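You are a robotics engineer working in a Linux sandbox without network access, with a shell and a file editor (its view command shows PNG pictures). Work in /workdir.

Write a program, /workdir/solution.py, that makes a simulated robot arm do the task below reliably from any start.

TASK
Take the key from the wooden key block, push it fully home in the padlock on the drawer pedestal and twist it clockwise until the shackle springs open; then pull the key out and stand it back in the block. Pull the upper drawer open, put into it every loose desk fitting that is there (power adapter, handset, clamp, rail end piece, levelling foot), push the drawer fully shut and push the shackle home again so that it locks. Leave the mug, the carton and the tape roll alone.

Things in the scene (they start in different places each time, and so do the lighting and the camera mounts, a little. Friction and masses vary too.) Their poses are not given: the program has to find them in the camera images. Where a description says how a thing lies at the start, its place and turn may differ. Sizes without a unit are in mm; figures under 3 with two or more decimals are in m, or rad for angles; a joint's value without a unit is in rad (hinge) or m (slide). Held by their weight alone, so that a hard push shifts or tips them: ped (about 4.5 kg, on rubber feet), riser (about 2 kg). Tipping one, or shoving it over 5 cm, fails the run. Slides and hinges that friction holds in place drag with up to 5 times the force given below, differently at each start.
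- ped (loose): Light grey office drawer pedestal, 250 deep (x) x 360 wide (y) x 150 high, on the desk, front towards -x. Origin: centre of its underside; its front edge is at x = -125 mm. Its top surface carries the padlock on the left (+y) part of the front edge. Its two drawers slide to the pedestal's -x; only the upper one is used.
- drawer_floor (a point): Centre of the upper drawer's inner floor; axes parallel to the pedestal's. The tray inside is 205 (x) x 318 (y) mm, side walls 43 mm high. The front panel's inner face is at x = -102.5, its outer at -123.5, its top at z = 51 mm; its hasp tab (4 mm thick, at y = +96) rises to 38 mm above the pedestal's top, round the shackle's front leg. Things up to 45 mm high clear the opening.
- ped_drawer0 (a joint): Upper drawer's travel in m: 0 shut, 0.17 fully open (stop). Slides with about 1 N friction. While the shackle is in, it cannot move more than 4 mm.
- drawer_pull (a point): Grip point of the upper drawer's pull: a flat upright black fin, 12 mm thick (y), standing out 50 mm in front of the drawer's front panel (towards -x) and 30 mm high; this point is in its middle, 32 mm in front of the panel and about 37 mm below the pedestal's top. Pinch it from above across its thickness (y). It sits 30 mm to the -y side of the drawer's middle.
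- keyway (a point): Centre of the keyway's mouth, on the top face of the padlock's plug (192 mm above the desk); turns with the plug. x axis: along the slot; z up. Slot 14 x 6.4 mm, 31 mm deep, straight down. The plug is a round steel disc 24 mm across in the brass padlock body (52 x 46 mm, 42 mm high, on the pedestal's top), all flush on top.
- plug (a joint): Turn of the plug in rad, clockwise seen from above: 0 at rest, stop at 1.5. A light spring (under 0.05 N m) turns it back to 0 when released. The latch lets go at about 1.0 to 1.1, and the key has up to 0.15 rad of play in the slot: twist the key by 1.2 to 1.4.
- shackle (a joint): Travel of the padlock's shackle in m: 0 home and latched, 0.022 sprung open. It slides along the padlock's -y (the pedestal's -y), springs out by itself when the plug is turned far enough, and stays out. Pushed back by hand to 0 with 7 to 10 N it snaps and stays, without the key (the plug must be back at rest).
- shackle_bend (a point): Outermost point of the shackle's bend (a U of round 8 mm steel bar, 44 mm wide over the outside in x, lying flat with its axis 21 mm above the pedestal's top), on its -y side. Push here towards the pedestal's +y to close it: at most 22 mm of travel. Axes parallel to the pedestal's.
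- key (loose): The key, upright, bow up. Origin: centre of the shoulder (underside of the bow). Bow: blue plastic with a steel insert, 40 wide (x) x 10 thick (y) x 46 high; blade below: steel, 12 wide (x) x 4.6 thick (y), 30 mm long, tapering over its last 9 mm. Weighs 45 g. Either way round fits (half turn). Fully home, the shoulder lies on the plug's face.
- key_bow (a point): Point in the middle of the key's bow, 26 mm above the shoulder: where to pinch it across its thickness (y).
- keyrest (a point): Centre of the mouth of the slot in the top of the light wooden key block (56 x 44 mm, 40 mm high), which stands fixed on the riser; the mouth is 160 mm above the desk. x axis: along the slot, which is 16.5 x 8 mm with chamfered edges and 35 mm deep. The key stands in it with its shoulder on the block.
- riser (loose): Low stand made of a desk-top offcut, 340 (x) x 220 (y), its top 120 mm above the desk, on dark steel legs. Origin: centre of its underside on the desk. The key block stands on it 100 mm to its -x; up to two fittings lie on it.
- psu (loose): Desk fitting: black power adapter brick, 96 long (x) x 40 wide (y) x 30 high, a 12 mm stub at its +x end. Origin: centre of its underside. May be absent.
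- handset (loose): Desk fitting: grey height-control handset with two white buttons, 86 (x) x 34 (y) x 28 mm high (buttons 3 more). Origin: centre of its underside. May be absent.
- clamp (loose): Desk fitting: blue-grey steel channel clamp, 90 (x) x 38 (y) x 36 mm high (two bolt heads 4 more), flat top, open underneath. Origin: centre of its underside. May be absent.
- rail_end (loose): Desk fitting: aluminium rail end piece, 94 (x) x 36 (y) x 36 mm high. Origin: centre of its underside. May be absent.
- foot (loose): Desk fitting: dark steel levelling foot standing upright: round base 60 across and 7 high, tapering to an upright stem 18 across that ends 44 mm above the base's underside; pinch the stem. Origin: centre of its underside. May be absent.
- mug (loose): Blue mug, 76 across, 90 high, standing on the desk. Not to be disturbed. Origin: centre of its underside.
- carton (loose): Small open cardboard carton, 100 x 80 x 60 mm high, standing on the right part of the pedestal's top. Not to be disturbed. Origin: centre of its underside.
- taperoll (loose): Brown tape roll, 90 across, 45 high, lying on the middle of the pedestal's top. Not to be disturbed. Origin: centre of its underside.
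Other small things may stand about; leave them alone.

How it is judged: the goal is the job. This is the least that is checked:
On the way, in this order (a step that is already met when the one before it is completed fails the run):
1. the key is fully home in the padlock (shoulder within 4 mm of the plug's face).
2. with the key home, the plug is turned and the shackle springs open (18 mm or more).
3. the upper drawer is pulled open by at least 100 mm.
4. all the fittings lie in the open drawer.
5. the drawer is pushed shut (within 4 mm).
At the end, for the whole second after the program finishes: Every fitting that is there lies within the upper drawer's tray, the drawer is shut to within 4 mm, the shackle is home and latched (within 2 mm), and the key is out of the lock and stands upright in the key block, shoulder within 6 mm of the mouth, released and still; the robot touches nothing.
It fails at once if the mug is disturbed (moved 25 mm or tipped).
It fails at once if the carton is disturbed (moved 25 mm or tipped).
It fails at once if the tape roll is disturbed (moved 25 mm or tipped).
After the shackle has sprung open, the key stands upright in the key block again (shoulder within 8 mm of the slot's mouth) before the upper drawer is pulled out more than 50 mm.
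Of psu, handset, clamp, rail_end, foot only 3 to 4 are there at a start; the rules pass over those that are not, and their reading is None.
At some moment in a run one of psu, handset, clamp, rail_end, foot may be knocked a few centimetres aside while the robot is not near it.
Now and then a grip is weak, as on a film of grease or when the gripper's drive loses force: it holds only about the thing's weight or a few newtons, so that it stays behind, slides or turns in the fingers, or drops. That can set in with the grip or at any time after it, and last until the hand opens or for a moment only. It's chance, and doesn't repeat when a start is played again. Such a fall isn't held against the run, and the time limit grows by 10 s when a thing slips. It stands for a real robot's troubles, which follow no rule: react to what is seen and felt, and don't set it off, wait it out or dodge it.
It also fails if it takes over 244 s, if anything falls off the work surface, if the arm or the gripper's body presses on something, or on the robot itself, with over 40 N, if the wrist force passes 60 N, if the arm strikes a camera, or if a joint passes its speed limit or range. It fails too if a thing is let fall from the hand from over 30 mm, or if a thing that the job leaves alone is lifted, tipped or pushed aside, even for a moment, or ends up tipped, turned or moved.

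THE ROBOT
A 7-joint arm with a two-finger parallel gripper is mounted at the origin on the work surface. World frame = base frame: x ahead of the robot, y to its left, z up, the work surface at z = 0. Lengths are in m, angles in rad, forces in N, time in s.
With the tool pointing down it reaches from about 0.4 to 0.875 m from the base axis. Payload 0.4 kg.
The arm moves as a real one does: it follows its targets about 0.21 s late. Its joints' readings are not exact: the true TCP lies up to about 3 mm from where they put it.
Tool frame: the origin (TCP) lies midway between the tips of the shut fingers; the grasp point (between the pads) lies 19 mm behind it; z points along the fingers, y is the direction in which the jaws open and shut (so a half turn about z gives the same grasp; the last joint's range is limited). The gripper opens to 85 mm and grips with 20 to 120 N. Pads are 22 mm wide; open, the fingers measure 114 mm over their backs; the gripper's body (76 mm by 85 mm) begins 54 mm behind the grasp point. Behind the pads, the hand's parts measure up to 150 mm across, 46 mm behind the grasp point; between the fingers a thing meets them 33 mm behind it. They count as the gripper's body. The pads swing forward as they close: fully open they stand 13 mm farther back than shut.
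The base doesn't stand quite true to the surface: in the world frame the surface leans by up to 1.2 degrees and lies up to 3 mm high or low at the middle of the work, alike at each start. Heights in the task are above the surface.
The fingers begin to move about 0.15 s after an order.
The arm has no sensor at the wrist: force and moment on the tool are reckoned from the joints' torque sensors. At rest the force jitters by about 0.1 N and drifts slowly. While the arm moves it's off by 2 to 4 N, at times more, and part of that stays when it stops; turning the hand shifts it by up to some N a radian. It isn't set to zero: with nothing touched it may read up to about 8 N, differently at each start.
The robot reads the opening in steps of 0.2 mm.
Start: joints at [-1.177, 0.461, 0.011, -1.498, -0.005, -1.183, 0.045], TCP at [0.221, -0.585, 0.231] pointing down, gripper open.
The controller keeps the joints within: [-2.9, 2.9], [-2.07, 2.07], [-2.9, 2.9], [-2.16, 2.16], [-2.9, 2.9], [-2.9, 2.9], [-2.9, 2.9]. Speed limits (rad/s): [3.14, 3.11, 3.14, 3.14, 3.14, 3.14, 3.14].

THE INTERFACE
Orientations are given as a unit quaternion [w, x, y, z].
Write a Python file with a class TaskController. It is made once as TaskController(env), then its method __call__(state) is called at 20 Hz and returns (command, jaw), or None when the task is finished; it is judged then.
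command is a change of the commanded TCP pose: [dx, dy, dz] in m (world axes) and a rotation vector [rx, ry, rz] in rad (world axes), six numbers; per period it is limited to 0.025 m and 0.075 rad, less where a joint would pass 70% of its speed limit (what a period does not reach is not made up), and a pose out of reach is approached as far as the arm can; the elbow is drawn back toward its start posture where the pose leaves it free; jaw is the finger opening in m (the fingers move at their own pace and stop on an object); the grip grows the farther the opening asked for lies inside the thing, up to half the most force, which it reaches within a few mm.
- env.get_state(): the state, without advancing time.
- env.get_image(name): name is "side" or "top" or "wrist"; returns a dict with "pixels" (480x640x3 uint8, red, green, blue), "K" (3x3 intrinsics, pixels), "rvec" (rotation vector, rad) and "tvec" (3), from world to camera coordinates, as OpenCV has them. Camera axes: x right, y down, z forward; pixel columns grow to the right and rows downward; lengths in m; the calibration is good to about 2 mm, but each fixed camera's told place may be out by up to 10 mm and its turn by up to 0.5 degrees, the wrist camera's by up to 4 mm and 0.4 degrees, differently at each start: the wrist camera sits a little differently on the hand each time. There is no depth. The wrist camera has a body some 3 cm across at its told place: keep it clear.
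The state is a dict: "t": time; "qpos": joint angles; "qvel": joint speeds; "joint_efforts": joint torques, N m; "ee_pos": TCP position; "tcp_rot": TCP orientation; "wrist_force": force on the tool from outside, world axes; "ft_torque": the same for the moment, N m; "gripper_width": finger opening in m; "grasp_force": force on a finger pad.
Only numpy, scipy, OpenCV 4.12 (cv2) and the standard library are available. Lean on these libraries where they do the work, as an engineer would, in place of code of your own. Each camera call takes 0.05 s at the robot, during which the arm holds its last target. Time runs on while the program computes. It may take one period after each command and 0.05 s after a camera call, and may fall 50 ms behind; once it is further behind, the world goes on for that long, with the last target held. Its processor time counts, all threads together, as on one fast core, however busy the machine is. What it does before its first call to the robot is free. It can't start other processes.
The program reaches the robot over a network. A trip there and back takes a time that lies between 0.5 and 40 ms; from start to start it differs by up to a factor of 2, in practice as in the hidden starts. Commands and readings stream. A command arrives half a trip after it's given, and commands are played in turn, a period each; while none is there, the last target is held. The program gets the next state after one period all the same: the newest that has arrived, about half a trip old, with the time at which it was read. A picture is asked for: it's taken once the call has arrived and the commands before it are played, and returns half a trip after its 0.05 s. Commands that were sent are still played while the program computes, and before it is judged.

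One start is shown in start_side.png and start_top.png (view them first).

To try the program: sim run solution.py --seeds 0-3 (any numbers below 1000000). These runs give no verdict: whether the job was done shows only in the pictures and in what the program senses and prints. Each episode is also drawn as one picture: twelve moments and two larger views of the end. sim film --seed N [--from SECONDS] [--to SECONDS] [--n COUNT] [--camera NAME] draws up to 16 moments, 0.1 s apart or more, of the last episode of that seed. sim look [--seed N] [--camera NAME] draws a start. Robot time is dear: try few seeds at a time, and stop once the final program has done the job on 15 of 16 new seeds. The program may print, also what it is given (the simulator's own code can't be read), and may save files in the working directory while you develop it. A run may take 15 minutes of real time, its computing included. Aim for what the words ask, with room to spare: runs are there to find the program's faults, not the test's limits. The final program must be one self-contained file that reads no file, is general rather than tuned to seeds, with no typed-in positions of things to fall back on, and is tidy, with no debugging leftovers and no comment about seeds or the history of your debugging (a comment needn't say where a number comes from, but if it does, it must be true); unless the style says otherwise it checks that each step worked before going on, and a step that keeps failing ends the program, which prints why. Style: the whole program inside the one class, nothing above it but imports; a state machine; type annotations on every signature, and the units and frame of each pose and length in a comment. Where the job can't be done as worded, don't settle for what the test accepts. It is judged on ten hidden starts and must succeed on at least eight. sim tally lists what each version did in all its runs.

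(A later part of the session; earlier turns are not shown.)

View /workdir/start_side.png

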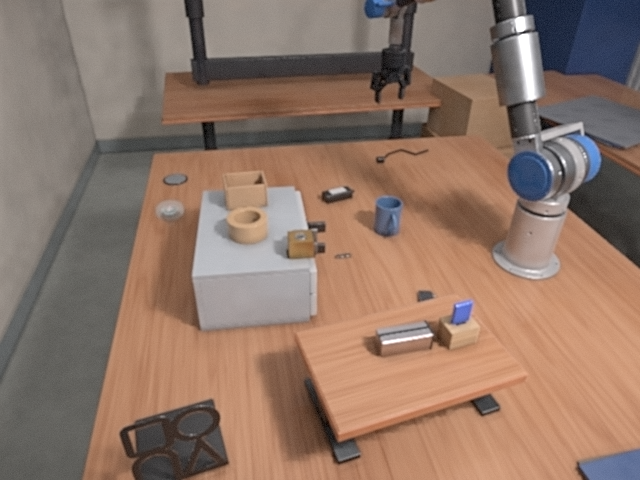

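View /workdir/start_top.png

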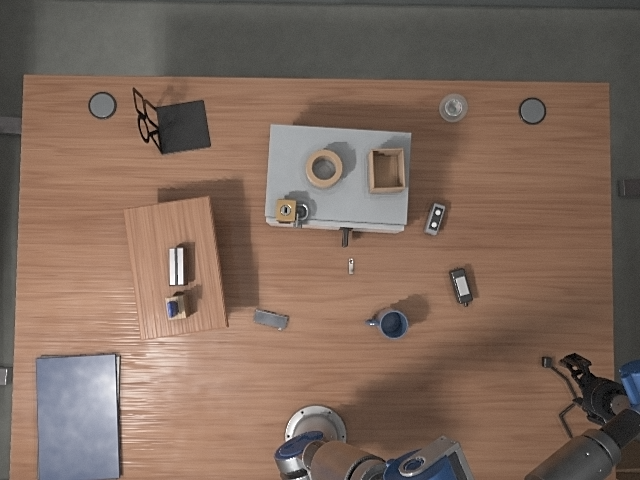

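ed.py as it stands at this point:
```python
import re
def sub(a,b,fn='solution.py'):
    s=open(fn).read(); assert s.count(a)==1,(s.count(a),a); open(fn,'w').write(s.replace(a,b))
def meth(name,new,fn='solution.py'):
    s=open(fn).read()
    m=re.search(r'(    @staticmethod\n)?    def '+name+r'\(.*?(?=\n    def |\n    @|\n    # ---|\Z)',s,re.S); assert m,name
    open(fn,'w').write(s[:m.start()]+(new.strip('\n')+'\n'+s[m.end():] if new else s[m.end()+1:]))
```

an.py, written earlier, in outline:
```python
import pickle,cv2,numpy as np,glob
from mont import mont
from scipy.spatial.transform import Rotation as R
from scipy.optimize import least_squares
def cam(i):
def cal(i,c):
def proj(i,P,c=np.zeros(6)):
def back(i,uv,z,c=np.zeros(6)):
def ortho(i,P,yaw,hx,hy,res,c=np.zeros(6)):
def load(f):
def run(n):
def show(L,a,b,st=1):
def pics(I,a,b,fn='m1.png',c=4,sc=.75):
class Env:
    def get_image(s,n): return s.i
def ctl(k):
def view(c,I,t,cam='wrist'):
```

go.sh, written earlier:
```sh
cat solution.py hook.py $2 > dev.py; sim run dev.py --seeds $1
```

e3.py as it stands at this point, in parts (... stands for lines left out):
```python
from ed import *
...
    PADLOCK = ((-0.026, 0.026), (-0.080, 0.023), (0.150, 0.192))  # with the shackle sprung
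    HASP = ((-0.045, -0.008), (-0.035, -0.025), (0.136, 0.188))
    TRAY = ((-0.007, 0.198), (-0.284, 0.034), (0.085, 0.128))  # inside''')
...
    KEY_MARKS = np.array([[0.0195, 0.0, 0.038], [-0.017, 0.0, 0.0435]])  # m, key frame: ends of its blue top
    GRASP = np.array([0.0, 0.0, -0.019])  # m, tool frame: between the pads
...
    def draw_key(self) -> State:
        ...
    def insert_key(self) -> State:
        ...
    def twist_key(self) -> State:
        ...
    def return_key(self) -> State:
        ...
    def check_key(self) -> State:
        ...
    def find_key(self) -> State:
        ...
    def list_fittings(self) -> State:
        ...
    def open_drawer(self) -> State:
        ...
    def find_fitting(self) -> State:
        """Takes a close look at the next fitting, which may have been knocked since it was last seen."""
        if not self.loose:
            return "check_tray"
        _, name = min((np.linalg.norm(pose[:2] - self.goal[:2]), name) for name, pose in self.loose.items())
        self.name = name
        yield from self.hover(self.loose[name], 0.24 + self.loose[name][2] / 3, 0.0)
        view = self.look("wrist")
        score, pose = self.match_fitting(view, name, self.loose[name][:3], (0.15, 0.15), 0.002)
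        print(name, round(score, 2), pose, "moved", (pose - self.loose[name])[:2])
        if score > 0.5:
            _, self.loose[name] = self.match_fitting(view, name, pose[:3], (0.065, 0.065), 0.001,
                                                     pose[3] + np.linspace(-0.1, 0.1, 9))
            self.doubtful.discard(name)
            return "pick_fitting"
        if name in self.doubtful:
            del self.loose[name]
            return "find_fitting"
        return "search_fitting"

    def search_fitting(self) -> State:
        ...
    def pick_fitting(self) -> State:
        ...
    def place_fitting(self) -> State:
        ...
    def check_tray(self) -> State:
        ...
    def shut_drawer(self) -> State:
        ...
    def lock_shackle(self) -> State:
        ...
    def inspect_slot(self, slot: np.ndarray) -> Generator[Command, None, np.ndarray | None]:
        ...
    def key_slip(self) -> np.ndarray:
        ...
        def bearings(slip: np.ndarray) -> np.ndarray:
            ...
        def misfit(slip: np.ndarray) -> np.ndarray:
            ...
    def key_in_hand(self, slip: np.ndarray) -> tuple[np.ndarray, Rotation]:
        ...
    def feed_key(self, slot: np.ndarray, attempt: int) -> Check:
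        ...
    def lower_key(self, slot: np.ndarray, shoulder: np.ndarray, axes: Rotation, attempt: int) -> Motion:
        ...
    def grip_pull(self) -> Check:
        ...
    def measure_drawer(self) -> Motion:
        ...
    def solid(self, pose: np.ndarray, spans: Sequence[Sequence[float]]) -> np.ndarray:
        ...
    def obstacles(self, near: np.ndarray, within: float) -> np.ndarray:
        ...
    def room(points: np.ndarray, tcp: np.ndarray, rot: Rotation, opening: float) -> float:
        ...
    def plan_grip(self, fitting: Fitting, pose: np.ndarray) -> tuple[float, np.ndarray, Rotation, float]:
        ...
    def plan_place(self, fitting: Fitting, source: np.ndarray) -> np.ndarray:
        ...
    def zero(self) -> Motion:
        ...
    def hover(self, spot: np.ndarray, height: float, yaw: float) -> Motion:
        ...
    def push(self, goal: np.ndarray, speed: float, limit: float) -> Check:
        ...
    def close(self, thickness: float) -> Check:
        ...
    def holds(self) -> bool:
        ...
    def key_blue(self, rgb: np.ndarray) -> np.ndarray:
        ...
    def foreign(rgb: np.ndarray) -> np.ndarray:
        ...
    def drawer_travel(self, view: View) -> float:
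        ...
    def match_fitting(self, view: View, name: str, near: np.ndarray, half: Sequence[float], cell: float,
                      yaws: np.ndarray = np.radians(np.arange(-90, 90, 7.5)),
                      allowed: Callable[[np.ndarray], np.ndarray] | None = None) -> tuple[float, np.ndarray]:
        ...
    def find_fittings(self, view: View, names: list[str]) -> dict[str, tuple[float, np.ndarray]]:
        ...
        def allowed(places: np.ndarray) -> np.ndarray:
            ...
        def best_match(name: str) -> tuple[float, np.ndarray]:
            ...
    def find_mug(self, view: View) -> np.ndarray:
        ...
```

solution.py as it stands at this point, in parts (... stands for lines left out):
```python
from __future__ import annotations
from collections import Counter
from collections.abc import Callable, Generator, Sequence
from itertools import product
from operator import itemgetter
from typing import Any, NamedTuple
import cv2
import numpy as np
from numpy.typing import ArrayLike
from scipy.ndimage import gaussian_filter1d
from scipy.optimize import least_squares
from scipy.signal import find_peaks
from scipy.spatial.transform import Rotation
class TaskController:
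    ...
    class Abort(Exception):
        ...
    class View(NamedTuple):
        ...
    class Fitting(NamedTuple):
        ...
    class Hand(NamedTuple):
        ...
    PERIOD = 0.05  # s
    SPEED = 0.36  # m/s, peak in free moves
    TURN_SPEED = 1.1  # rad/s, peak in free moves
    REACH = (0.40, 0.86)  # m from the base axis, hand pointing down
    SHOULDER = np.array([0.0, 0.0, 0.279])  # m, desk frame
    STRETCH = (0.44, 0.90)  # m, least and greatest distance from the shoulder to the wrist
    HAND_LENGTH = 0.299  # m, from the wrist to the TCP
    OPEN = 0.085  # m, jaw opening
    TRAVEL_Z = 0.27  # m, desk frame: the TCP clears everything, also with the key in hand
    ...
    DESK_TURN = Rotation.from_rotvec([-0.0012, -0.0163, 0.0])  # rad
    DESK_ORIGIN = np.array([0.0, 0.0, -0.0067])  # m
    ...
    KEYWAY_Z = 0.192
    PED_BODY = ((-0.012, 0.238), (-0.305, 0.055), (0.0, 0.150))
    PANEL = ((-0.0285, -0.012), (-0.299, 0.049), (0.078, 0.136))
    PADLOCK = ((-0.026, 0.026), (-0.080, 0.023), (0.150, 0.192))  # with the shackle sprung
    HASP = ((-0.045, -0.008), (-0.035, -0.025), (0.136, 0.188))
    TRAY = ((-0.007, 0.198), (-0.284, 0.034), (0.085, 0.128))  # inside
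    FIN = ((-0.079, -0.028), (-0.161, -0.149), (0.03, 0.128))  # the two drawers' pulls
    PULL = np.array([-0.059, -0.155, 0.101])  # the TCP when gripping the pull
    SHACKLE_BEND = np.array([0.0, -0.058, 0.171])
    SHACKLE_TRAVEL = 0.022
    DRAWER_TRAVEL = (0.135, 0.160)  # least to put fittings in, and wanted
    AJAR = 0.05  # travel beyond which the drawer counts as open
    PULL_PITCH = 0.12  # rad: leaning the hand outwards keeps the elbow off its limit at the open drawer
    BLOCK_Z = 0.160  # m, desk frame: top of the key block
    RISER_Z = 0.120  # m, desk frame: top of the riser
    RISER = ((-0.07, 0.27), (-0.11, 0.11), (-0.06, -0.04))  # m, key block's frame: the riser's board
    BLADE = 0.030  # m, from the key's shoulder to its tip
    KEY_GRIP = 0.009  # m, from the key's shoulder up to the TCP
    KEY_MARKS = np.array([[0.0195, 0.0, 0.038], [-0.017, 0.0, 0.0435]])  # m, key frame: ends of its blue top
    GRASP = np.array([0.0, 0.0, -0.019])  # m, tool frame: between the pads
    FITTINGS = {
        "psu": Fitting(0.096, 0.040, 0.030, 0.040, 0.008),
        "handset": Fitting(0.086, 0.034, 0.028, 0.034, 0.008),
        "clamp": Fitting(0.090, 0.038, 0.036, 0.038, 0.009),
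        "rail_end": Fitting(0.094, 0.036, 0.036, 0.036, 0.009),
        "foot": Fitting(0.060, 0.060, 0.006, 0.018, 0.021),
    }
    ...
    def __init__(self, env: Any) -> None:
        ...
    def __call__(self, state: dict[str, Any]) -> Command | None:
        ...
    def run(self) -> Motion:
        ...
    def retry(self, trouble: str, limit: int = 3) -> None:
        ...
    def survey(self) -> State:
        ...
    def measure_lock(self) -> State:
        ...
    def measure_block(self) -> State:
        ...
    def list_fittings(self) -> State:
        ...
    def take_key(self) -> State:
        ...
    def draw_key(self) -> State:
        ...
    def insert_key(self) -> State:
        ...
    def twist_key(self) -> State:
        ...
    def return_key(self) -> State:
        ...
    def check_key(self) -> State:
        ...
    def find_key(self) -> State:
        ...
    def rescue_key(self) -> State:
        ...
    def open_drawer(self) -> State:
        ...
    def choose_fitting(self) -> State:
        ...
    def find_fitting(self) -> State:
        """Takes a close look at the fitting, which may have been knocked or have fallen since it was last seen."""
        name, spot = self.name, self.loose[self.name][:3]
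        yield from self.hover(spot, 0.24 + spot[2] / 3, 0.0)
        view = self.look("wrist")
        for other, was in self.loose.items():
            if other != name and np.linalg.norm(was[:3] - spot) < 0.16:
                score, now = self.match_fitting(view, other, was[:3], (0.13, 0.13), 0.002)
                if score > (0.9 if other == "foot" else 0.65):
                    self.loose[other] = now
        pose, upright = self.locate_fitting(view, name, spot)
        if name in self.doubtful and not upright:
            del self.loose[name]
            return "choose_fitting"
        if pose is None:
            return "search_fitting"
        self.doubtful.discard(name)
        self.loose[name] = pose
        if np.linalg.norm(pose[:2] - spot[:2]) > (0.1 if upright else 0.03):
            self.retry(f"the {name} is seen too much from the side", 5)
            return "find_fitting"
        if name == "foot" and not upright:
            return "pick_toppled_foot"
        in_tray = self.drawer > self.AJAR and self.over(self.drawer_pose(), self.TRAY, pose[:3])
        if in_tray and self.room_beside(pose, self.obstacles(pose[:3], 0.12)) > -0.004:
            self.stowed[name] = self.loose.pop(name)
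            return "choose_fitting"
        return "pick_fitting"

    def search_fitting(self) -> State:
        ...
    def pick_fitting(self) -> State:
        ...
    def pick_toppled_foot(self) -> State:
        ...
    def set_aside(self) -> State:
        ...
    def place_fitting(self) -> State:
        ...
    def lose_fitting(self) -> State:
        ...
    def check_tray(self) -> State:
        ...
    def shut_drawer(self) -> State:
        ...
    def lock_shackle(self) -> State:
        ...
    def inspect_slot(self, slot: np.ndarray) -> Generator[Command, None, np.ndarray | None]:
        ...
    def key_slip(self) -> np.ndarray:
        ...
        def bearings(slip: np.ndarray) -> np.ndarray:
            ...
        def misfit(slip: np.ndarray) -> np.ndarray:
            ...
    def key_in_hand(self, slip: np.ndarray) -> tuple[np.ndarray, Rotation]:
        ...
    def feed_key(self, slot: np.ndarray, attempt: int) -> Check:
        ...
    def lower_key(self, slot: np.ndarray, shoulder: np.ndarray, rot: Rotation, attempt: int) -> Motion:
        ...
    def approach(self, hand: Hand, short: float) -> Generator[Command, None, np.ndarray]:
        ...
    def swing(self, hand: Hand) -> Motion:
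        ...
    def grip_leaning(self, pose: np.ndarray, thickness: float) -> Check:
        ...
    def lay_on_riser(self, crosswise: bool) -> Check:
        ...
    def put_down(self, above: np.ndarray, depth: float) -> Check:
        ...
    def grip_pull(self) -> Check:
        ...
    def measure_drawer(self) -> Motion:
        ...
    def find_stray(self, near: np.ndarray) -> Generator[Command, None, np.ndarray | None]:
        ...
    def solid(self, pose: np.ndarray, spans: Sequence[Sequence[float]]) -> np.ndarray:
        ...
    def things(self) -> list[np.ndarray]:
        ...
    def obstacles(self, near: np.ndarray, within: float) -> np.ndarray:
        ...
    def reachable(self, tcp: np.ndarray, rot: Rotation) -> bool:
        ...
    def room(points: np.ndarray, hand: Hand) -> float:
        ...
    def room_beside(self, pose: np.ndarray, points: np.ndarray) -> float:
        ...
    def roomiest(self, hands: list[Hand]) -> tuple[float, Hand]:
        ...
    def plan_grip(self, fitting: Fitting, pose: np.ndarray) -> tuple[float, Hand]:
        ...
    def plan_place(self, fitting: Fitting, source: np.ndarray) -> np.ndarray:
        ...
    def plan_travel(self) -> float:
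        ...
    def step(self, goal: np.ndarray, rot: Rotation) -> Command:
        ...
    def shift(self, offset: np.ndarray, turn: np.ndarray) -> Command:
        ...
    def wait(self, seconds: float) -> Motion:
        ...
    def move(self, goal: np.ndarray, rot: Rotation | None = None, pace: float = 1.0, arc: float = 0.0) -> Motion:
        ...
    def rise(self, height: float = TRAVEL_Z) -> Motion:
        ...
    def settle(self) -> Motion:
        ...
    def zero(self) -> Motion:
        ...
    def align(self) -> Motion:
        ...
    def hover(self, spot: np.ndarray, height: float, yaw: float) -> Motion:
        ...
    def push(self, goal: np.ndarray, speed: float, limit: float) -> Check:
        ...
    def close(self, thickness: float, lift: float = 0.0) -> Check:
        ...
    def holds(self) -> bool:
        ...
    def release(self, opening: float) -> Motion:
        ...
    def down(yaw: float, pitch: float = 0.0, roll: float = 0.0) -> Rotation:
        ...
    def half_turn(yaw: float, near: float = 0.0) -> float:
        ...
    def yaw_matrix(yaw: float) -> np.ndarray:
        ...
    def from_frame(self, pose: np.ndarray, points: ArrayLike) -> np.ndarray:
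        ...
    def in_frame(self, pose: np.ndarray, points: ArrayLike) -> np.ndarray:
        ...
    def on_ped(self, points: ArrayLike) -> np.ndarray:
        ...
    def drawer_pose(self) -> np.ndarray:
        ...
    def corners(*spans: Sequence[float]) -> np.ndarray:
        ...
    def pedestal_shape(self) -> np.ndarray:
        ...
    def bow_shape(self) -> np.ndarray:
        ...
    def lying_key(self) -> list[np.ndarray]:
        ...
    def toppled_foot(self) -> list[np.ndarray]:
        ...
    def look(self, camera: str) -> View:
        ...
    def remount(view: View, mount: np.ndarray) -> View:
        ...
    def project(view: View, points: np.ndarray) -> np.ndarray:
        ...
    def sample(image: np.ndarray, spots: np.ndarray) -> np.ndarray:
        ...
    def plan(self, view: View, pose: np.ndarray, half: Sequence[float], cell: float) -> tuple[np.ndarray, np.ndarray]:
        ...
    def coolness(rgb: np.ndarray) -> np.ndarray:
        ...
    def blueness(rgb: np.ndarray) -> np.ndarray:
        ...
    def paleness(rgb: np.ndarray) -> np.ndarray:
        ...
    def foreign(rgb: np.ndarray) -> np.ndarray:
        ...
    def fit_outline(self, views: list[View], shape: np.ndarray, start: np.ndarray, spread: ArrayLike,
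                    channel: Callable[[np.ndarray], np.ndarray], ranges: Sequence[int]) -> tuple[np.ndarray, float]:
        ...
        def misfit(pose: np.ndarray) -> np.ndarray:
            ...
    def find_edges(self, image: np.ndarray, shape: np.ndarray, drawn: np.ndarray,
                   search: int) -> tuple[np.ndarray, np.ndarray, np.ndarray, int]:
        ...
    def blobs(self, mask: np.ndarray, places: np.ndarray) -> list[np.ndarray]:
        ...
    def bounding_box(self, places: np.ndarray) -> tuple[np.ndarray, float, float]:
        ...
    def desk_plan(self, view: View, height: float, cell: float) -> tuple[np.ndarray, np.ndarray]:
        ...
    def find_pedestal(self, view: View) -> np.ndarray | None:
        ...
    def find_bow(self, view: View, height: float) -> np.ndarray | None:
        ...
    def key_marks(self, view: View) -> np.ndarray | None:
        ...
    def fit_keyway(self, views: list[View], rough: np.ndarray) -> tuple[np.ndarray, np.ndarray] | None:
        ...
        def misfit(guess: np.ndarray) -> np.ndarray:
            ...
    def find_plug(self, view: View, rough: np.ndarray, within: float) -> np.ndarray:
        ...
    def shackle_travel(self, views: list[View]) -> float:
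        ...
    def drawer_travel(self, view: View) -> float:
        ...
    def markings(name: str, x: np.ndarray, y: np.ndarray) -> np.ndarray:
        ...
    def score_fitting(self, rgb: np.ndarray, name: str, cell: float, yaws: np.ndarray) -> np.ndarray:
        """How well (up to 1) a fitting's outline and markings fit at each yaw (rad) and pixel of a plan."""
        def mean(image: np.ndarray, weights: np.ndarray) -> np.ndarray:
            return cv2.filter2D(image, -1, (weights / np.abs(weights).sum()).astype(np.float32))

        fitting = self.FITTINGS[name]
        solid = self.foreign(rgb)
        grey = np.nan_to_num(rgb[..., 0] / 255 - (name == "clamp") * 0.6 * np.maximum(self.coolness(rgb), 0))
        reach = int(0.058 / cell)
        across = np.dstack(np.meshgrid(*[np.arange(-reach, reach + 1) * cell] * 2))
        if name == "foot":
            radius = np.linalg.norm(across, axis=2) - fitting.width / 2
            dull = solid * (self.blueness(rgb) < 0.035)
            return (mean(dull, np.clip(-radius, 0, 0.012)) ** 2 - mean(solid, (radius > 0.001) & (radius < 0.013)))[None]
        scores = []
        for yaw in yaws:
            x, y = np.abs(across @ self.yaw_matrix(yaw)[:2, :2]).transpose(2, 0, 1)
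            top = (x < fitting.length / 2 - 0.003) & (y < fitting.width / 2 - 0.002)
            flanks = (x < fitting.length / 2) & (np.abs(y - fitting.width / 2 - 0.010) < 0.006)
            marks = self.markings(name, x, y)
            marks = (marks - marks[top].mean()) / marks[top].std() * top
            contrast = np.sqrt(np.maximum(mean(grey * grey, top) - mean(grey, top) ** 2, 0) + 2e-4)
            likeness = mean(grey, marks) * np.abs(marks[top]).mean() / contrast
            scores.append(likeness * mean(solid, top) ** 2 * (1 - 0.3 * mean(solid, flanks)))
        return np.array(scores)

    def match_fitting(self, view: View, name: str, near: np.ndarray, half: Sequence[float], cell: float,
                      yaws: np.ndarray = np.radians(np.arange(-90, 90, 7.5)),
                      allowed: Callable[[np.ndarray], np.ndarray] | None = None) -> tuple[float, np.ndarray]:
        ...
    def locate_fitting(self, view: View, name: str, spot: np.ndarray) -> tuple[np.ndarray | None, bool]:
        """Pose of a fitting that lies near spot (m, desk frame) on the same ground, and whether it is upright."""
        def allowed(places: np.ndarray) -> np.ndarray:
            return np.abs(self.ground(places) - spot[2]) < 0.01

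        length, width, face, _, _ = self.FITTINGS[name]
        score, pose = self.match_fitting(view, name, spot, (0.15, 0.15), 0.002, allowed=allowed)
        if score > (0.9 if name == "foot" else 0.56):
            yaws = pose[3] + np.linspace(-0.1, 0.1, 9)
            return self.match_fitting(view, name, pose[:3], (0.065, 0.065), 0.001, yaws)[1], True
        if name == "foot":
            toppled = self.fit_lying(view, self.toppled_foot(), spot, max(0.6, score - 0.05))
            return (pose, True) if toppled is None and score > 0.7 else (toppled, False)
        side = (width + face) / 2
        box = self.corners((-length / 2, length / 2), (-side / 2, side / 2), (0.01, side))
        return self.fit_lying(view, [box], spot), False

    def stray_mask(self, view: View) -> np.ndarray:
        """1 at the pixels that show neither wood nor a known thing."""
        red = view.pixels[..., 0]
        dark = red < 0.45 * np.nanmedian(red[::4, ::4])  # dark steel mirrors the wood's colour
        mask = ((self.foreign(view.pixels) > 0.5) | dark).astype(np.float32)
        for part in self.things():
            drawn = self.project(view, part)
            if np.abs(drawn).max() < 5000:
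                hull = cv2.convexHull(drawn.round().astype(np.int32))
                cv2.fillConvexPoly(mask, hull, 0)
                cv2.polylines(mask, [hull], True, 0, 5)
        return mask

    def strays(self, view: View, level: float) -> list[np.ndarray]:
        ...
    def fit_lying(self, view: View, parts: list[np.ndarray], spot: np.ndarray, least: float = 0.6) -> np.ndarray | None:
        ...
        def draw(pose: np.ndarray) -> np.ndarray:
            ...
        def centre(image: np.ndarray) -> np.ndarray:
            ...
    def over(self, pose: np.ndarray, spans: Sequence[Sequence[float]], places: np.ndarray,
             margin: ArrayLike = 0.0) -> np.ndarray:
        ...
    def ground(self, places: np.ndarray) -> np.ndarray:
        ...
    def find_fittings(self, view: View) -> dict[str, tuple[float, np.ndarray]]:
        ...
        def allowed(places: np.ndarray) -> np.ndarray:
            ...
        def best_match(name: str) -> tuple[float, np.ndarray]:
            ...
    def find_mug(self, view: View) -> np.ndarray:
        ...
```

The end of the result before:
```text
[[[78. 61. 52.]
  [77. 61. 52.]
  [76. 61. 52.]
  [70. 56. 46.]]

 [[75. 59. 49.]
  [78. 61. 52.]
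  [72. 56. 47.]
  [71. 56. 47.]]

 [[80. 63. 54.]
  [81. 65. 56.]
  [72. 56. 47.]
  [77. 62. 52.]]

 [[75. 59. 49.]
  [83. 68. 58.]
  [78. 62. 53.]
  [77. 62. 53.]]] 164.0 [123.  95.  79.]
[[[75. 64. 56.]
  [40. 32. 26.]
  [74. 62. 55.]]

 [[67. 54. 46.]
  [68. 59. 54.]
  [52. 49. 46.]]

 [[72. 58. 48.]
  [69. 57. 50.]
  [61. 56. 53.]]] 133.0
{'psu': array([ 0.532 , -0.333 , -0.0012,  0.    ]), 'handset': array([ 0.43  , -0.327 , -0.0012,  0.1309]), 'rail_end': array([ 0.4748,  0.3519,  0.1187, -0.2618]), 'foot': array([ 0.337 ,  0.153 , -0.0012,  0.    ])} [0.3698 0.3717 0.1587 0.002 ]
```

```bash
cd /workdir; cat > e11.py <<'E'
from ed import *
sub('''        red = view.pixels[..., 0]
        dark = red < 0.45 * np.nanmedian(red[::4, ::4])  # dark steel mirrors the wood's colour
        mask = ((self.foreign(view.pixels) > 0.5) | dark).astype(np.float32)
''','''        mask = (self.foreign(view.pixels) > 0.5).astype(np.float32)
        if self.name == "foot":  # its underside mirrors the wood's colour, but is much darker
            red = view.pixels[..., 0]
            mask[red < 0.57 * np.nanmedian(red)] = 1
''')
sub('if score > (0.9 if name == "foot" else 0.56):','if score > (0.9 if name == "foot" else 0.64 if name in self.doubtful else 0.56):')
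sub('''        if name == "foot":
            toppled =''','''        if name in self.doubtful:
            return None, False
        if name == "foot":
            toppled =''')
sub('if name in self.doubtful and not upright:','if pose is None and name in self.doubtful:')
E
python3 e11.py; echo "{}" > inj.txt; python3 -c "
from an import *
L,I,k=run(83797); c=ctl(k); c.mug=np.array([[.3,-.2,.09]]); c.name='foot'
print(c.locate_fitting(view(c,I,167.4),'foot',np.array([.632,.322,.118])))" && sh go.sh 4 inj2.py; python3 -c "
from an import *
L,I,k=run(83797); pics(I,90,250,c=5,sc=.6); print(L[:,17:24].min(0),L[:,17:24].max(0))"
```

View /workdir/m1.png

```bash
cd /workdir; sed -n 1,520p solution.py
```

```text
(array([0.645 , 0.3117, 0.118 , 2.1991]), False)
seed 4: ran (165.41 s, 5.18 s of it while the program computed)
  peaks (forces smoothed over 0.04 s; joint_speed as a share of its limit): {'wrist_N': 26.01, 'joint_speed': 0.39}
  printed:
    [0.0 measure_lock] d/r_83797.pkl
    [12.4 measure_block] [15.0 list_fittings] [19.7 take_key] [24.4 draw_key] [26.4 insert_key] [35.0 twist_key] [40.6 draw_key] [42.6 return_key] [51.8 check_key] [53.6 open_drawer] [63.8 find_fitting] room 0.067 [ 0.608  -0.358   0.0062] [0.05   0.     3.1416]
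    [65.6 pick_fitting] [70.0 place_fitting] [76.0 choose_fitting] [76.8 find_fitting] room 0.09 [ 0.474  -0.392   0.0072] [0.2118 0.     3.1416]
    [78.5 pick_fitting] [82.8 place_fitting] [89.2 choose_fitting] [89.9 find_fitting] room 0.14 [0.6329 0.3224 0.1393] [0.     0.     3.1416]
    [92.4 pick_fitting] [96.9 place_fitting] TOPPLE
    Trying again: the foot slipped away.
    [103.6 lose_fitting] [104.1 find_fitting] lying [0.6462 0.3123 0.1182 2.1991]
    Trying again: the foot lies on its side.
    room 0.018 [0.6417 0.3185 0.1261] [-0.9425  0.8     3.1416]
    [109.3 pick_toppled_foot] room 0.035 [0.5382 0.2695 0.1383] [ 1.447  -0.7708  3.1416]
    [118.6 set_aside] [129.3 find_fitting] room 0.045 [0.5368 0.2516 0.1392] [0.     0.     3.1416]
    [134.7 pick_fitting] [138.4 place_fitting] [144.8 choose_fitting] [145.6 check_tray] [147.1 shut_drawer] [156.8 lock_shackle] Done: fittings stowed, drawer shut and locked, key in its block.
    [164.0 end] 
seed 4 drawn, picture: /workdir/pics/film_24_4.png
1 run
[-1.1768  0.0076 -0.2362 -2.115  -0.471  -1.7697 -1.9955] [ 0.8696  1.0963  0.6341 -0.9989  0.9741 -0.7328  1.8561]
```

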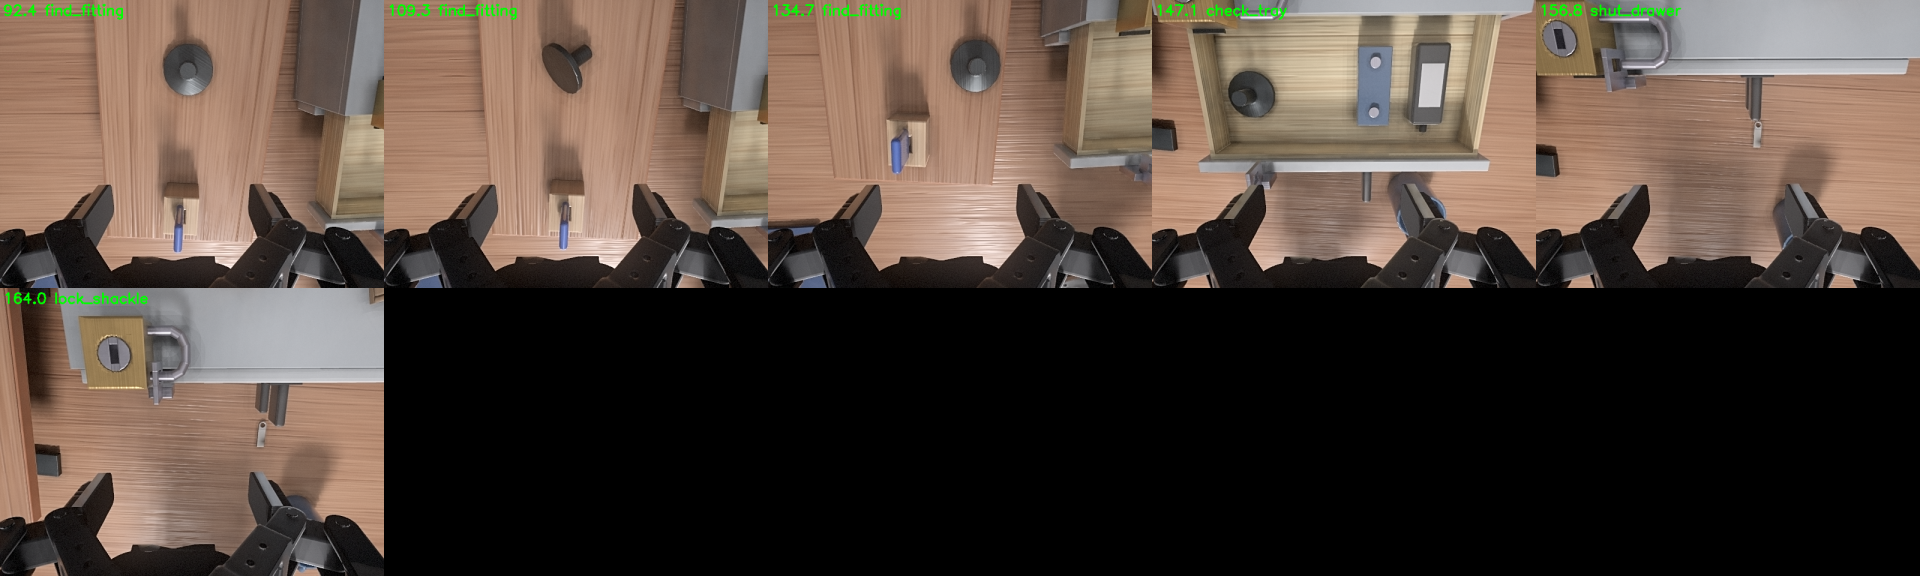

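```text
from __future__ import annotations

from collections import Counter
from collections.abc import Callable, Generator, Sequence
from itertools import product
from operator import itemgetter
from typing import Any, NamedTuple

import cv2
import numpy as np
from numpy.typing import ArrayLike
from scipy.ndimage import gaussian_filter1d
from scipy.optimize import least_squares
from scipy.signal import find_peaks
from scipy.spatial.transform import Rotation


class TaskController:
    """Unlocks the pedestal, stows the desk fittings in its upper drawer and locks it again.

    A state machine: each state is a generator that yields one command per period, checks its own
    outcome and returns the name of the next state.

    Units are m, rad, N and s unless a comment says otherwise. Frames:
      world  the robot's base frame, used only at the interface
      desk   the world frame levelled, so that the work surface is z = 0
      ped    the pedestal's axes, with the origin on the desk straight below the keyway
      tool   origin at the TCP, z along the fingers, y across the jaws
    A "pose" is [x, y, z, yaw] of an upright thing or of the downward hand (m and rad, desk frame).
    """

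    Command = tuple[np.ndarray, float]  # TCP step (m and rad, world frame), jaw opening (m)
    Motion = Generator[Command, None, None]
    Check = Generator[Command, None, bool]
    State = Generator[Command, None, str]

    class Abort(Exception):
        """The job cannot go on; the message says why."""

    class View(NamedTuple):
        pixels: np.ndarray  # red, green, blue as floats; NaN where the gripper is in the way
        matrix: np.ndarray  # intrinsics (px)
        axes: np.ndarray  # the camera's axes as columns (desk frame)
        place: np.ndarray  # the camera's centre (m, desk frame)

    class Fitting(NamedTuple):
        length: float  # m, along its own x
        width: float  # m, along its own y
        face: float  # m above its underside: the face whose outline shows from above
        pinch: float  # m, thickness between the pads
        tips: float  # m above its underside: the TCP when gripping

    class Hand(NamedTuple):
        tcp: np.ndarray  # m, desk frame
        rot: Rotation  # tool frame to desk frame
        opening: float  # m
        cost: float = 0.0  # m of room that a plainer hand pose may have less and still be preferred

    PERIOD = 0.05  # s
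    SPEED = 0.36  # m/s, peak in free moves
    TURN_SPEED = 1.1  # rad/s, peak in free moves
    REACH = (0.40, 0.86)  # m from the base axis, hand pointing down
    SHOULDER = np.array([0.0, 0.0, 0.279])  # m, desk frame
    STRETCH = (0.44, 0.90)  # m, least and greatest distance from the shoulder to the wrist
    HAND_LENGTH = 0.299  # m, from the wrist to the TCP
    OPEN = 0.085  # m, jaw opening
    TRAVEL_Z = 0.27  # m, desk frame: the TCP clears everything, also with the key in hand

    # The base's fixed lean on the desk, measured with the wrist camera: desk frame to world frame.
    DESK_TURN = Rotation.from_rotvec([-0.0012, -0.0163, 0.0])  # rad
    DESK_ORIGIN = np.array([0.0, 0.0, -0.0067])  # m

    # The pedestal (m, ped frame), with the drawer shut and the shackle home.
    KEYWAY_Z = 0.192
    PED_BODY = ((-0.012, 0.238), (-0.305, 0.055), (0.0, 0.150))
    PANEL = ((-0.0285, -0.012), (-0.299, 0.049), (0.078, 0.136))
    PADLOCK = ((-0.026, 0.026), (-0.080, 0.023), (0.150, 0.192))  # with the shackle sprung
    HASP = ((-0.045, -0.008), (-0.035, -0.025), (0.136, 0.188))
    TRAY = ((-0.007, 0.198), (-0.284, 0.034), (0.085, 0.128))  # inside
    FIN = ((-0.079, -0.028), (-0.161, -0.149), (0.03, 0.128))  # the two drawers' pulls
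    PULL = np.array([-0.059, -0.155, 0.101])  # the TCP when gripping the pull
    SHACKLE_BEND = np.array([0.0, -0.058, 0.171])
    SHACKLE_TRAVEL = 0.022
    DRAWER_TRAVEL = (0.135, 0.160)  # least to put fittings in, and wanted
    AJAR = 0.05  # travel beyond which the drawer counts as open
    PULL_PITCH = 0.12  # rad: leaning the hand outwards keeps the elbow off its limit at the open drawer

    BLOCK_Z = 0.160  # m, desk frame: top of the key block
    RISER_Z = 0.120  # m, desk frame: top of the riser
    RISER = ((-0.07, 0.27), (-0.11, 0.11), (-0.06, -0.04))  # m, key block's frame: the riser's board
    BLADE = 0.030  # m, from the key's shoulder to its tip
    KEY_GRIP = 0.009  # m, from the key's shoulder up to the TCP
    KEY_MARKS = np.array([[0.0195, 0.0, 0.038], [-0.017, 0.0, 0.0435]])  # m, key frame: ends of its blue top
    GRASP = np.array([0.0, 0.0, -0.019])  # m, tool frame: between the pads

    FITTINGS = {
        "psu": Fitting(0.096, 0.040, 0.030, 0.040, 0.008),
        "handset": Fitting(0.086, 0.034, 0.028, 0.034, 0.008),
        "clamp": Fitting(0.090, 0.038, 0.036, 0.038, 0.009),
        "rail_end": Fitting(0.094, 0.036, 0.036, 0.036, 0.009),
        "foot": Fitting(0.060, 0.060, 0.006, 0.018, 0.021),
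    }

    # ------------------------------------------------------------------ state machine

    def __init__(self, env: Any) -> None:
        self.env = env
        self.tries: Counter[str] = Counter()
        self.machine = self.run()

        self.pos = np.zeros(3)  # m, desk frame: the TCP as read
        self.rot = Rotation.identity()  # tool frame to desk frame, as read
        self.force = np.zeros(3)  # N, desk frame, not zeroed
        self.tare = np.zeros(3)  # N, desk frame: the force read with nothing touched
        self.width = self.OPEN  # m, jaw opening as read
        self.goal = np.zeros(3)  # m, desk frame: where the TCP is meant to be
        self.goal_rot = Rotation.identity()  # tool frame to desk frame, as meant
        self.jaw = self.OPEN  # m, jaw opening asked for

        self.mount = np.zeros(6)  # wrist camera's shift (m) and turn (rad), its own frame
        self.top_shift = np.zeros(3)  # m, desk frame: correction to the top camera's place
        self.first_top: TaskController.View | None = None
        self.ped = np.zeros(4)  # pose of the ped frame
        self.block = np.zeros(4)  # pose of the mouth of the key block's slot
        self.keyway = np.zeros(4)  # pose of the keyway's mouth
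        self.slot = self.block  # pose of the slot that the key was last put to: block or keyway
        self.marks: np.ndarray | None = None  # rad, tool frame: see key_marks, as first gripped
        self.sprung = False
        self.drawer = 0.0  # m, the drawer's travel
        self.loose: dict[str, np.ndarray] = {}  # pose of the underside of each fitting left to stow
        self.stowed: dict[str, np.ndarray] = {}  # pose of the underside of each fitting in the tray
        self.doubtful: set[str] = set()  # loose fittings that have not been seen clearly yet
        self.hemmed_in: set[str] = set()  # loose fittings left until the others are out of the way
        self.mug = np.zeros((0, 3))  # m, desk frame: points on the mug
        self.clutter: list[np.ndarray] = []  # m, desk frame: points on each other thing to be left alone
        self.name = ""  # the fitting being dealt with
        self.pinch = 0.0  # m, jaw opening at the last grip
        self.last_held = np.zeros(3)  # m, desk frame: the TCP when the jaws last stood at that opening
        self.put_pitch = 0.0  # rad, the hand's pitch at which the fitting held can be put down
        self.in_hand = np.zeros(3)  # m, tool frame: underside of the fitting held

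    def __call__(self, state: dict[str, Any]) -> Command | None:
        to_desk = self.DESK_TURN.inv()
        self.pos = to_desk.apply(state["ee_pos"] - self.DESK_ORIGIN)
        self.rot = to_desk * Rotation.from_quat(state["tcp_rot"], scalar_first=True)
        self.force = to_desk.apply(state["wrist_force"])
        self.width = float(state["gripper_width"])
        if self.jaw < self.pinch and self.holds():
            self.last_held = self.pos
        return next(self.machine, None)

    def run(self) -> Motion:
        self.goal, self.goal_rot = self.pos, self.rot
        state = "survey"
        try:
            while state != "done":
                state = yield from getattr(self, state)()
            print("Done: fittings stowed, drawer shut and locked, key in its block.")
        except self.Abort as why:
            print(f"Stopped in state '{state}': {why}.")

    def retry(self, trouble: str, limit: int = 3) -> None:
        """Notes a failed step and ends the program if it keeps failing."""
        self.tries[trouble] += 1
        if self.tries[trouble] > limit:
            raise self.Abort(f"{trouble} ({self.tries[trouble]} times)")
        print(f"Trying again: {trouble}.")

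    # ------------------------------------------------------------------ states

    def survey(self) -> State:
        """Finds the pedestal and the key roughly, from the top camera."""
        self.first_top = self.look("top")
        ped, key = self.find_pedestal(self.first_top), self.find_bow(self.first_top, self.BLOCK_Z + 0.035)
        if ped is None or key is None:
            self.retry("the top camera does not show the pedestal and the key")
            yield from self.wait(0.3)
            return "survey"
        self.ped, self.block = ped, np.array([key[0], key[1], self.BLOCK_Z, 0.0])
        return "measure_lock"

    def measure_lock(self) -> State:
        """Sees the keyway from four sides, which fixes both it and the wrist camera's mount."""
        self.mount = np.zeros(6)
        yield from self.move(self.on_ped([-0.05, -0.03, 0.33]), self.down(self.ped[3]), arc=0.03)
        yield from self.settle()
        views = [self.look("wrist")]
        rough = self.find_plug(views[0], self.on_ped([0, 0, self.KEYWAY_Z]), 0.05)
        for yaw, pitch in ((-1.1, 0.0), (0.0, 0.0), (1.1, 0.0), (0.0, -0.3)):  # rad, ped frame
            yield from self.move(rough + [0, 0, 0.036], self.down(self.ped[3] + yaw, pitch))
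            yield from self.settle()
            views.append(self.look("wrist"))
        fit = self.fit_keyway(views, rough)
        if fit is None:
            self.retry("the views of the keyway do not agree", 2)
            return "measure_lock"
        keyway, self.mount = fit
        ped = np.r_[keyway - [0, 0, self.KEYWAY_Z], self.ped[3]]
        edges, _ = self.fit_outline([self.remount(v, self.mount) for v in views], self.pedestal_shape(),
                                    ped, [0.002, 0.002, 1e-4, 0.05], self.coolness, (12, 6, 3))
        self.top_shift[:2] += (ped - self.ped)[:2]
        self.ped, self.keyway = np.r_[ped[:3], edges[3]], np.r_[keyway, edges[3]]
        return "measure_block"

    def measure_block(self) -> State:
        yield from self.rise()
        yield from self.hover(self.block, 0.25, 0.0)
        view = self.look("wrist")
        bow = self.find_bow(view, self.BLOCK_Z + 0.042)
        if bow is not None:
            start = np.array([bow[0], bow[1], self.BLOCK_Z + self.ped[2], bow[3]])
            top = self.corners((-0.028, 0.028), (-0.022, 0.022), (0.0,))
            block, share = self.fit_outline([view], top, start, [0.01, 0.01, 2e-4, 0.3], self.paleness, (12, 6, 3))
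            if share > 0.5 and np.linalg.norm((block - start)[:2]) < 0.007:
                self.block = self.slot = block
                return "list_fittings"
        self.retry("the key block is not clear in the wrist camera")
        return "measure_block"

    def list_fittings(self) -> State:
        """Sorts all that the first top view shows into fittings, the mug and clutter."""
        top = self.first_top._replace(place=self.first_top.place + self.top_shift)
        self.mug = self.find_mug(top)
        found = self.find_fittings(top)
        self.loose = {name: pose for name, (_, pose) in found.items()}
        self.doubtful = {name for name, (score, _) in found.items() if score < (0.68 if name == "foot" else 0.55)}
        self.clutter = [np.vstack([blob[::4], blob[::4] + [0, 0, 0.015]]) for blob in self.strays(top, self.ped[2])]
        yield from self.wait(self.PERIOD)
        return "take_key"

    def take_key(self) -> State:
        """Grips the key where it stands, in the block or in the padlock."""
        key = yield from self.inspect_slot(self.slot)
        if key is None:
            return "find_key"
        self.jaw = 0.035
        grip = key[:3] + [0, 0, self.KEY_GRIP]
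        yield from self.move(np.r_[grip[:2], self.goal[2]])
        yield from self.zero()
        if not (yield from self.push(grip, 0.07, 10.0)):
            yield from self.align()
            if (yield from self.close(0.010)):
                self.marks = self.key_marks(self.look("wrist"))
                return "twist_key" if self.slot is self.keyway and not self.sprung else "draw_key"
        self.retry("the fingers missed the key")
        yield from self.release(0.035)
        return "take_key"

    def draw_key(self) -> State:
        """Pulls the key straight up. If it has moved in the fingers, the block sets it right again."""
        stuck = yield from self.push(self.goal + [0, 0, self.BLADE], 0.04, 25.0)
        if stuck:
            self.retry("the key sticks in its slot")
            yield from self.release(0.035)
            return "take_key"
        yield from self.rise()
        yield from self.settle()
        if not self.holds():
            return "find_key"
        if self.sprung:
            return "return_key"
        if self.key_slip().any():
            self.retry("the key moved in the fingers")
            return "return_key"
        return "insert_key"

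    def insert_key(self) -> State:
        trouble = "the key does not go home in the padlock"
        if (yield from self.feed_key(self.keyway, self.tries[trouble])):
            if not self.key_slip().any():
                return "twist_key"
            yield from self.release(0.035)
            return "take_key"
        if not self.holds():
            return "find_key"
        self.retry(trouble, 6)
        return "draw_key"

    def twist_key(self) -> State:
        yield from self.move(self.goal, self.down(self.keyway[3] - 1.35), pace=0.8)
        yield from self.settle()
        twisted = self.look("wrist")
        yield from self.move(self.goal, self.down(self.keyway[3]), pace=0.9)
        yield from self.settle()
        self.sprung = self.shackle_travel([twisted, self.look("wrist")]) > 0.015
        if not self.sprung:
            self.retry("the shackle did not spring open")
        elif self.holds() and not self.key_slip().any():
            return "draw_key"
        yield from self.release(0.035)
        return "take_key"

    def return_key(self) -> State:
        trouble = "the key does not go into its block"
        if (yield from self.feed_key(self.block, self.tries[trouble])):
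            yield from self.release(0.035)
            return "check_key"
        if not self.holds():
            return "find_key"
        self.retry(trouble, 6)
        return "draw_key"

    def check_key(self) -> State:
        if (yield from self.inspect_slot(self.block)) is None:
            return "find_key"
        return "open_drawer" if self.sprung else "take_key"

    def find_key(self) -> State:
        """Looks for a key that has left the fingers."""
        self.retry("the key slipped away", 4)
        for slot in (self.slot, self.block if self.slot is self.keyway else self.keyway):
            if (yield from self.inspect_slot(slot)) is not None:
                self.slot = slot
                return "check_key" if slot is self.block else "take_key"
        return "rescue_key"

    def rescue_key(self) -> State:
        """Takes a key that lies flat by its edges, hand leaning, and leans the other way to stand it in its block."""
        spot = yield from self.find_stray(self.last_held)
        if spot is None:
            raise self.Abort("the key has fallen where it cannot be seen")
        yield from self.hover(spot, 0.24, 0.0)
        pose = self.fit_lying(self.look("wrist"), self.lying_key(), spot)
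        if pose is None or not (yield from self.grip_leaning(pose, 0.040)):
            return "find_key"
        if self.put_pitch == 0:
            yield from self.lay_on_riser(True)
            self.retry("the fallen key had to be moved into the open", 2)
            return "rescue_key"
        to_tool = self.rot.inv()
        shoulder = to_tool.apply(self.from_frame(pose, [0.022, 0, 0.005]) - self.pos) * [1, 0, 1]
        axes = to_tool * Rotation.from_euler("ZYZ", [pose[3], -np.pi / 2, np.pi / 2])
        rots = [Rotation.from_rotvec([0, 0, self.block[3] + turn]) * axes.inv() for turn in (0, np.pi)]
        _, hand = self.roomiest([self.Hand(self.block[:3] - rot.apply(shoulder), rot, 0.06) for rot in rots])
        yield from self.swing(hand)
        self.slot = self.block
        for attempt in range(5):
            if not self.holds():
                break
            yield from self.lower_key(self.block, shoulder, hand.rot, attempt)
            if self.pos[2] < hand.tcp[2] + 0.01:
                yield from self.release(hand.opening)
                break
            yield from self.rise(hand.tcp[2] + self.BLADE + 0.006)
        else:
            raise self.Abort("the fallen key does not go back into its block")
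        return "check_key"

    def open_drawer(self) -> State:
        travel = self.plan_travel()
        if (yield from self.grip_pull()):
            yield from self.push(self.on_ped(self.PULL - [travel, 0, 0]), 0.08, 20.0)
            yield from self.settle()
        yield from self.release(0.04)
        yield from self.measure_drawer()
        if self.drawer < travel - 0.008:
            self.retry("the drawer did not come open")
            return "open_drawer"
        return "choose_fitting"

    def choose_fitting(self) -> State:
        yield from self.rise(0.23)
        if not self.loose:
            return "check_tray"
        *_, self.name = min((name in self.hemmed_in, np.linalg.norm(pose[:2] - self.goal[:2]), name)
                            for name, pose in self.loose.items())
        return "find_fitting"

    def find_fitting(self) -> State:
        """Takes a close look at the fitting, which may have been knocked or have fallen since it was last seen."""
        name, spot = self.name, self.loose[self.name][:3]
        yield from self.hover(spot, 0.24 + spot[2] / 3, 0.0)
        view = self.look("wrist")
        for other, was in self.loose.items():
            if other != name and np.linalg.norm(was[:3] - spot) < 0.16:
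                score, now = self.match_fitting(view, other, was[:3], (0.13, 0.13), 0.002)
                if score > (0.9 if other == "foot" else 0.65):
                    self.loose[other] = now
        pose, upright = self.locate_fitting(view, name, spot)
        if pose is None and name in self.doubtful:
            del self.loose[name]
            return "choose_fitting"
        if pose is None:
            return "search_fitting"
        self.doubtful.discard(name)
        self.loose[name] = pose
        if np.linalg.norm(pose[:2] - spot[:2]) > (0.1 if upright else 0.03):
            self.retry(f"the {name} is seen too much from the side", 5)
            return "find_fitting"
        if name == "foot" and not upright:
            return "pick_toppled_foot"
        in_tray = self.drawer > self.AJAR and self.over(self.drawer_pose(), self.TRAY, pose[:3])
        if in_tray and self.room_beside(pose, self.obstacles(pose[:3], 0.12)) > -0.004:
            self.stowed[name] = self.loose.pop(name)
            return "choose_fitting"
        return "pick_fitting"

    def search_fitting(self) -> State:
        """Seeks a lost fitting with the top camera, if need be under the drawer."""
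        self.retry(f"the {self.name} is not where it was expected")
        spot = yield from self.find_stray(self.loose[self.name])
        if spot is not None:
            self.loose[self.name] = np.r_[spot, 0.0]
            return "find_fitting"
        if self.drawer < self.AJAR:
            raise self.Abort(f"the {self.name} has fallen where it cannot be seen")
        return "shut_drawer"

    def pick_fitting(self) -> State:
        fitting, pose = self.FITTINGS[self.name], self.loose[self.name]
        room, hand = self.plan_grip(fitting, pose)
        if room < 0.001:
            self.retry(f"there is no room for the hand at the {self.name}", 2 if self.drawer > self.AJAR else 0)
            if self.name in self.hemmed_in:
                return "shut_drawer"
            self.hemmed_in.add(self.name)
            return "choose_fitting"
        above = yield from self.approach(hand, 0.045)
        if (yield from self.push(hand.tcp, 0.04, 7.0)):
            yield from self.rise(self.goal[2] + 0.004)
        # A leaning hand tips the fitting up on one edge as it grips, so it rises meanwhile.
        lift = 0.001 + 0.035 * abs(hand.rot.apply([0, 1, 0])[2])
        if (yield from self.close(fitting.pinch, lift)):
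            self.in_hand = np.array([hand.rot.inv().apply(pose[:3] - hand.tcp)[0], 0, hand.tcp[2] - pose[2]])
            self.put_pitch = 0.0
            return "place_fitting" if self.drawer > self.AJAR else "set_aside"
        self.retry(f"the fingers missed the {self.name}")
        yield from self.release(hand.opening)
        yield from self.move(above)
        return "find_fitting"

    def pick_toppled_foot(self) -> State:
        """On its side the foot is too high for the drawer, so it is stood up again first."""
        self.retry("the foot lies on its side", 4)
        pose = self.loose["foot"]
        if (yield from self.grip_leaning(pose, 0.018)):
            return "set_aside"
        beside_drawer = pose[2] < 0.05 and self.over(self.drawer_pose(), self.TRAY, pose[:3], 0.1)
        return "shut_drawer" if beside_drawer and self.drawer > self.AJAR else "find_fitting"

    def set_aside(self) -> State:
        """Puts the fitting held on the riser, to be taken afresh."""
        if not (yield from self.lay_on_riser(self.name == "foot")):
            return "lose_fitting"
        self.loose[self.name] = np.r_[self.pos[:2], self.ground(self.pos), 0.0]
        return "find_fitting" if self.drawer > self.AJAR else "open_drawer"

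    def place_fitting(self) -> State:
        spot = self.plan_place(self.FITTINGS[self.name], self.goal)
        rot = self.down(spot[3])
        tcp = spot[:3] - rot.apply(self.in_hand)
        past_padlock = self.in_frame(self.ped, self.goal)[1] > self.TRAY[1][0]
        carry = (0.22 if past_padlock else 0.175) + self.in_hand[2]
        yield from self.move(self.goal - self.goal_rot.apply([0, 0, carry - self.goal[2]]))
        yield from self.wait(0.15)
        if self.holds():
            yield from self.move(np.r_[tcp[:2], carry], rot)
            yield from self.zero()
        if not (yield from self.put_down(tcp + [0, 0, 0.03], 0.04)):
            return "lose_fitting"
        del self.loose[self.name]
        self.stowed[self.name] = spot
        return "choose_fitting"

    def lose_fitting(self) -> State:
        """Expects a fitting that has left the fingers below where they last held it."""
        self.retry(f"the {self.name} slipped away", 4)
        self.loose[self.name] = np.r_[self.last_held[:2], self.ground(self.last_held), 0.0]
        yield from self.rise(0.23)
        return "find_fitting"

    def check_tray(self) -> State:
        """Checks that every fitting lies in the tray where it was put."""
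        if len(self.stowed) < 3:
            raise self.Abort(f"only {len(self.stowed)} fittings were found")
        yield from self.hover(self.on_ped([-self.drawer / 2 + 0.02, np.mean(self.TRAY[1]), 0]), 0.26, self.ped[3])
        view = self.look("wrist")
        for name, pose in self.stowed.items():
            length, width, face, _, _ = self.FITTINGS[name]
            rgb, _ = self.plan(view, pose + [0, 0, face, 0], (0.4 * length, 0.35 * width), 0.001)
            if self.foreign(rgb).mean() < 0.7:
                self.retry(f"the {name} does not lie where it was put")
                self.name, self.loose[name] = name, self.stowed.pop(name)
                return "find_fitting"
        return "shut_drawer"

    def shut_drawer(self) -> State:
        """Shuts the drawer: for good, or to get at a fitting that lies under or against it."""
        trouble = "the drawer did not shut"
        if (yield from self.grip_pull()):
            near = self.on_ped(self.PULL - [min(0.008, self.drawer), 0, 0])
            if not (yield from self.push(near, 0.07, 16.0)):
                yield from self.push(self.goal + self.yaw_matrix(self.ped[3]) @ [0.016, 0, 0], 0.01, 12.0)
        yield from self.release(0.04)
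        yield from self.measure_drawer()
        if self.drawer > 0.003:
            self.retry(trouble)
            return "open_drawer" if self.tries[trouble] == 2 else "shut_drawer"
        if self.loose:
            self.loose[self.name][2] = self.ground(self.loose[self.name][:3])
            return "find_fitting"
        return "lock_shackle"

    def lock_shackle(self) -> State:
        """Pushes the shackle home with the back of the shut fingers."""
        trouble = "the shackle did not latch"
        self.jaw = 0.0
        home = self.SHACKLE_BEND - [0, 0.011, 0.011]  # m, ped frame: the TCP with the shackle home
        start = self.on_ped(home - [0, self.SHACKLE_TRAVEL + 0.008, 0])
        yield from self.move(np.r_[start[:2], 0.22], self.down(self.ped[3]))
        yield from self.move(start + [0, 0, 0.022])
        yield from self.zero()
        if not (yield from self.push(start, 0.04, 10.0)):
            yield from self.push(self.on_ped(home + [0, 0.018, 0]), 0.015, 21.0 + 2 * self.tries[trouble])
            yield from self.move(start)
        yield from self.hover(self.on_ped(self.SHACKLE_BEND), 0.235, self.ped[3])
        if self.shackle_travel([self.look("wrist")]) > 0.005:
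            self.retry(trouble)
            return "shut_drawer"
        return "done"
```

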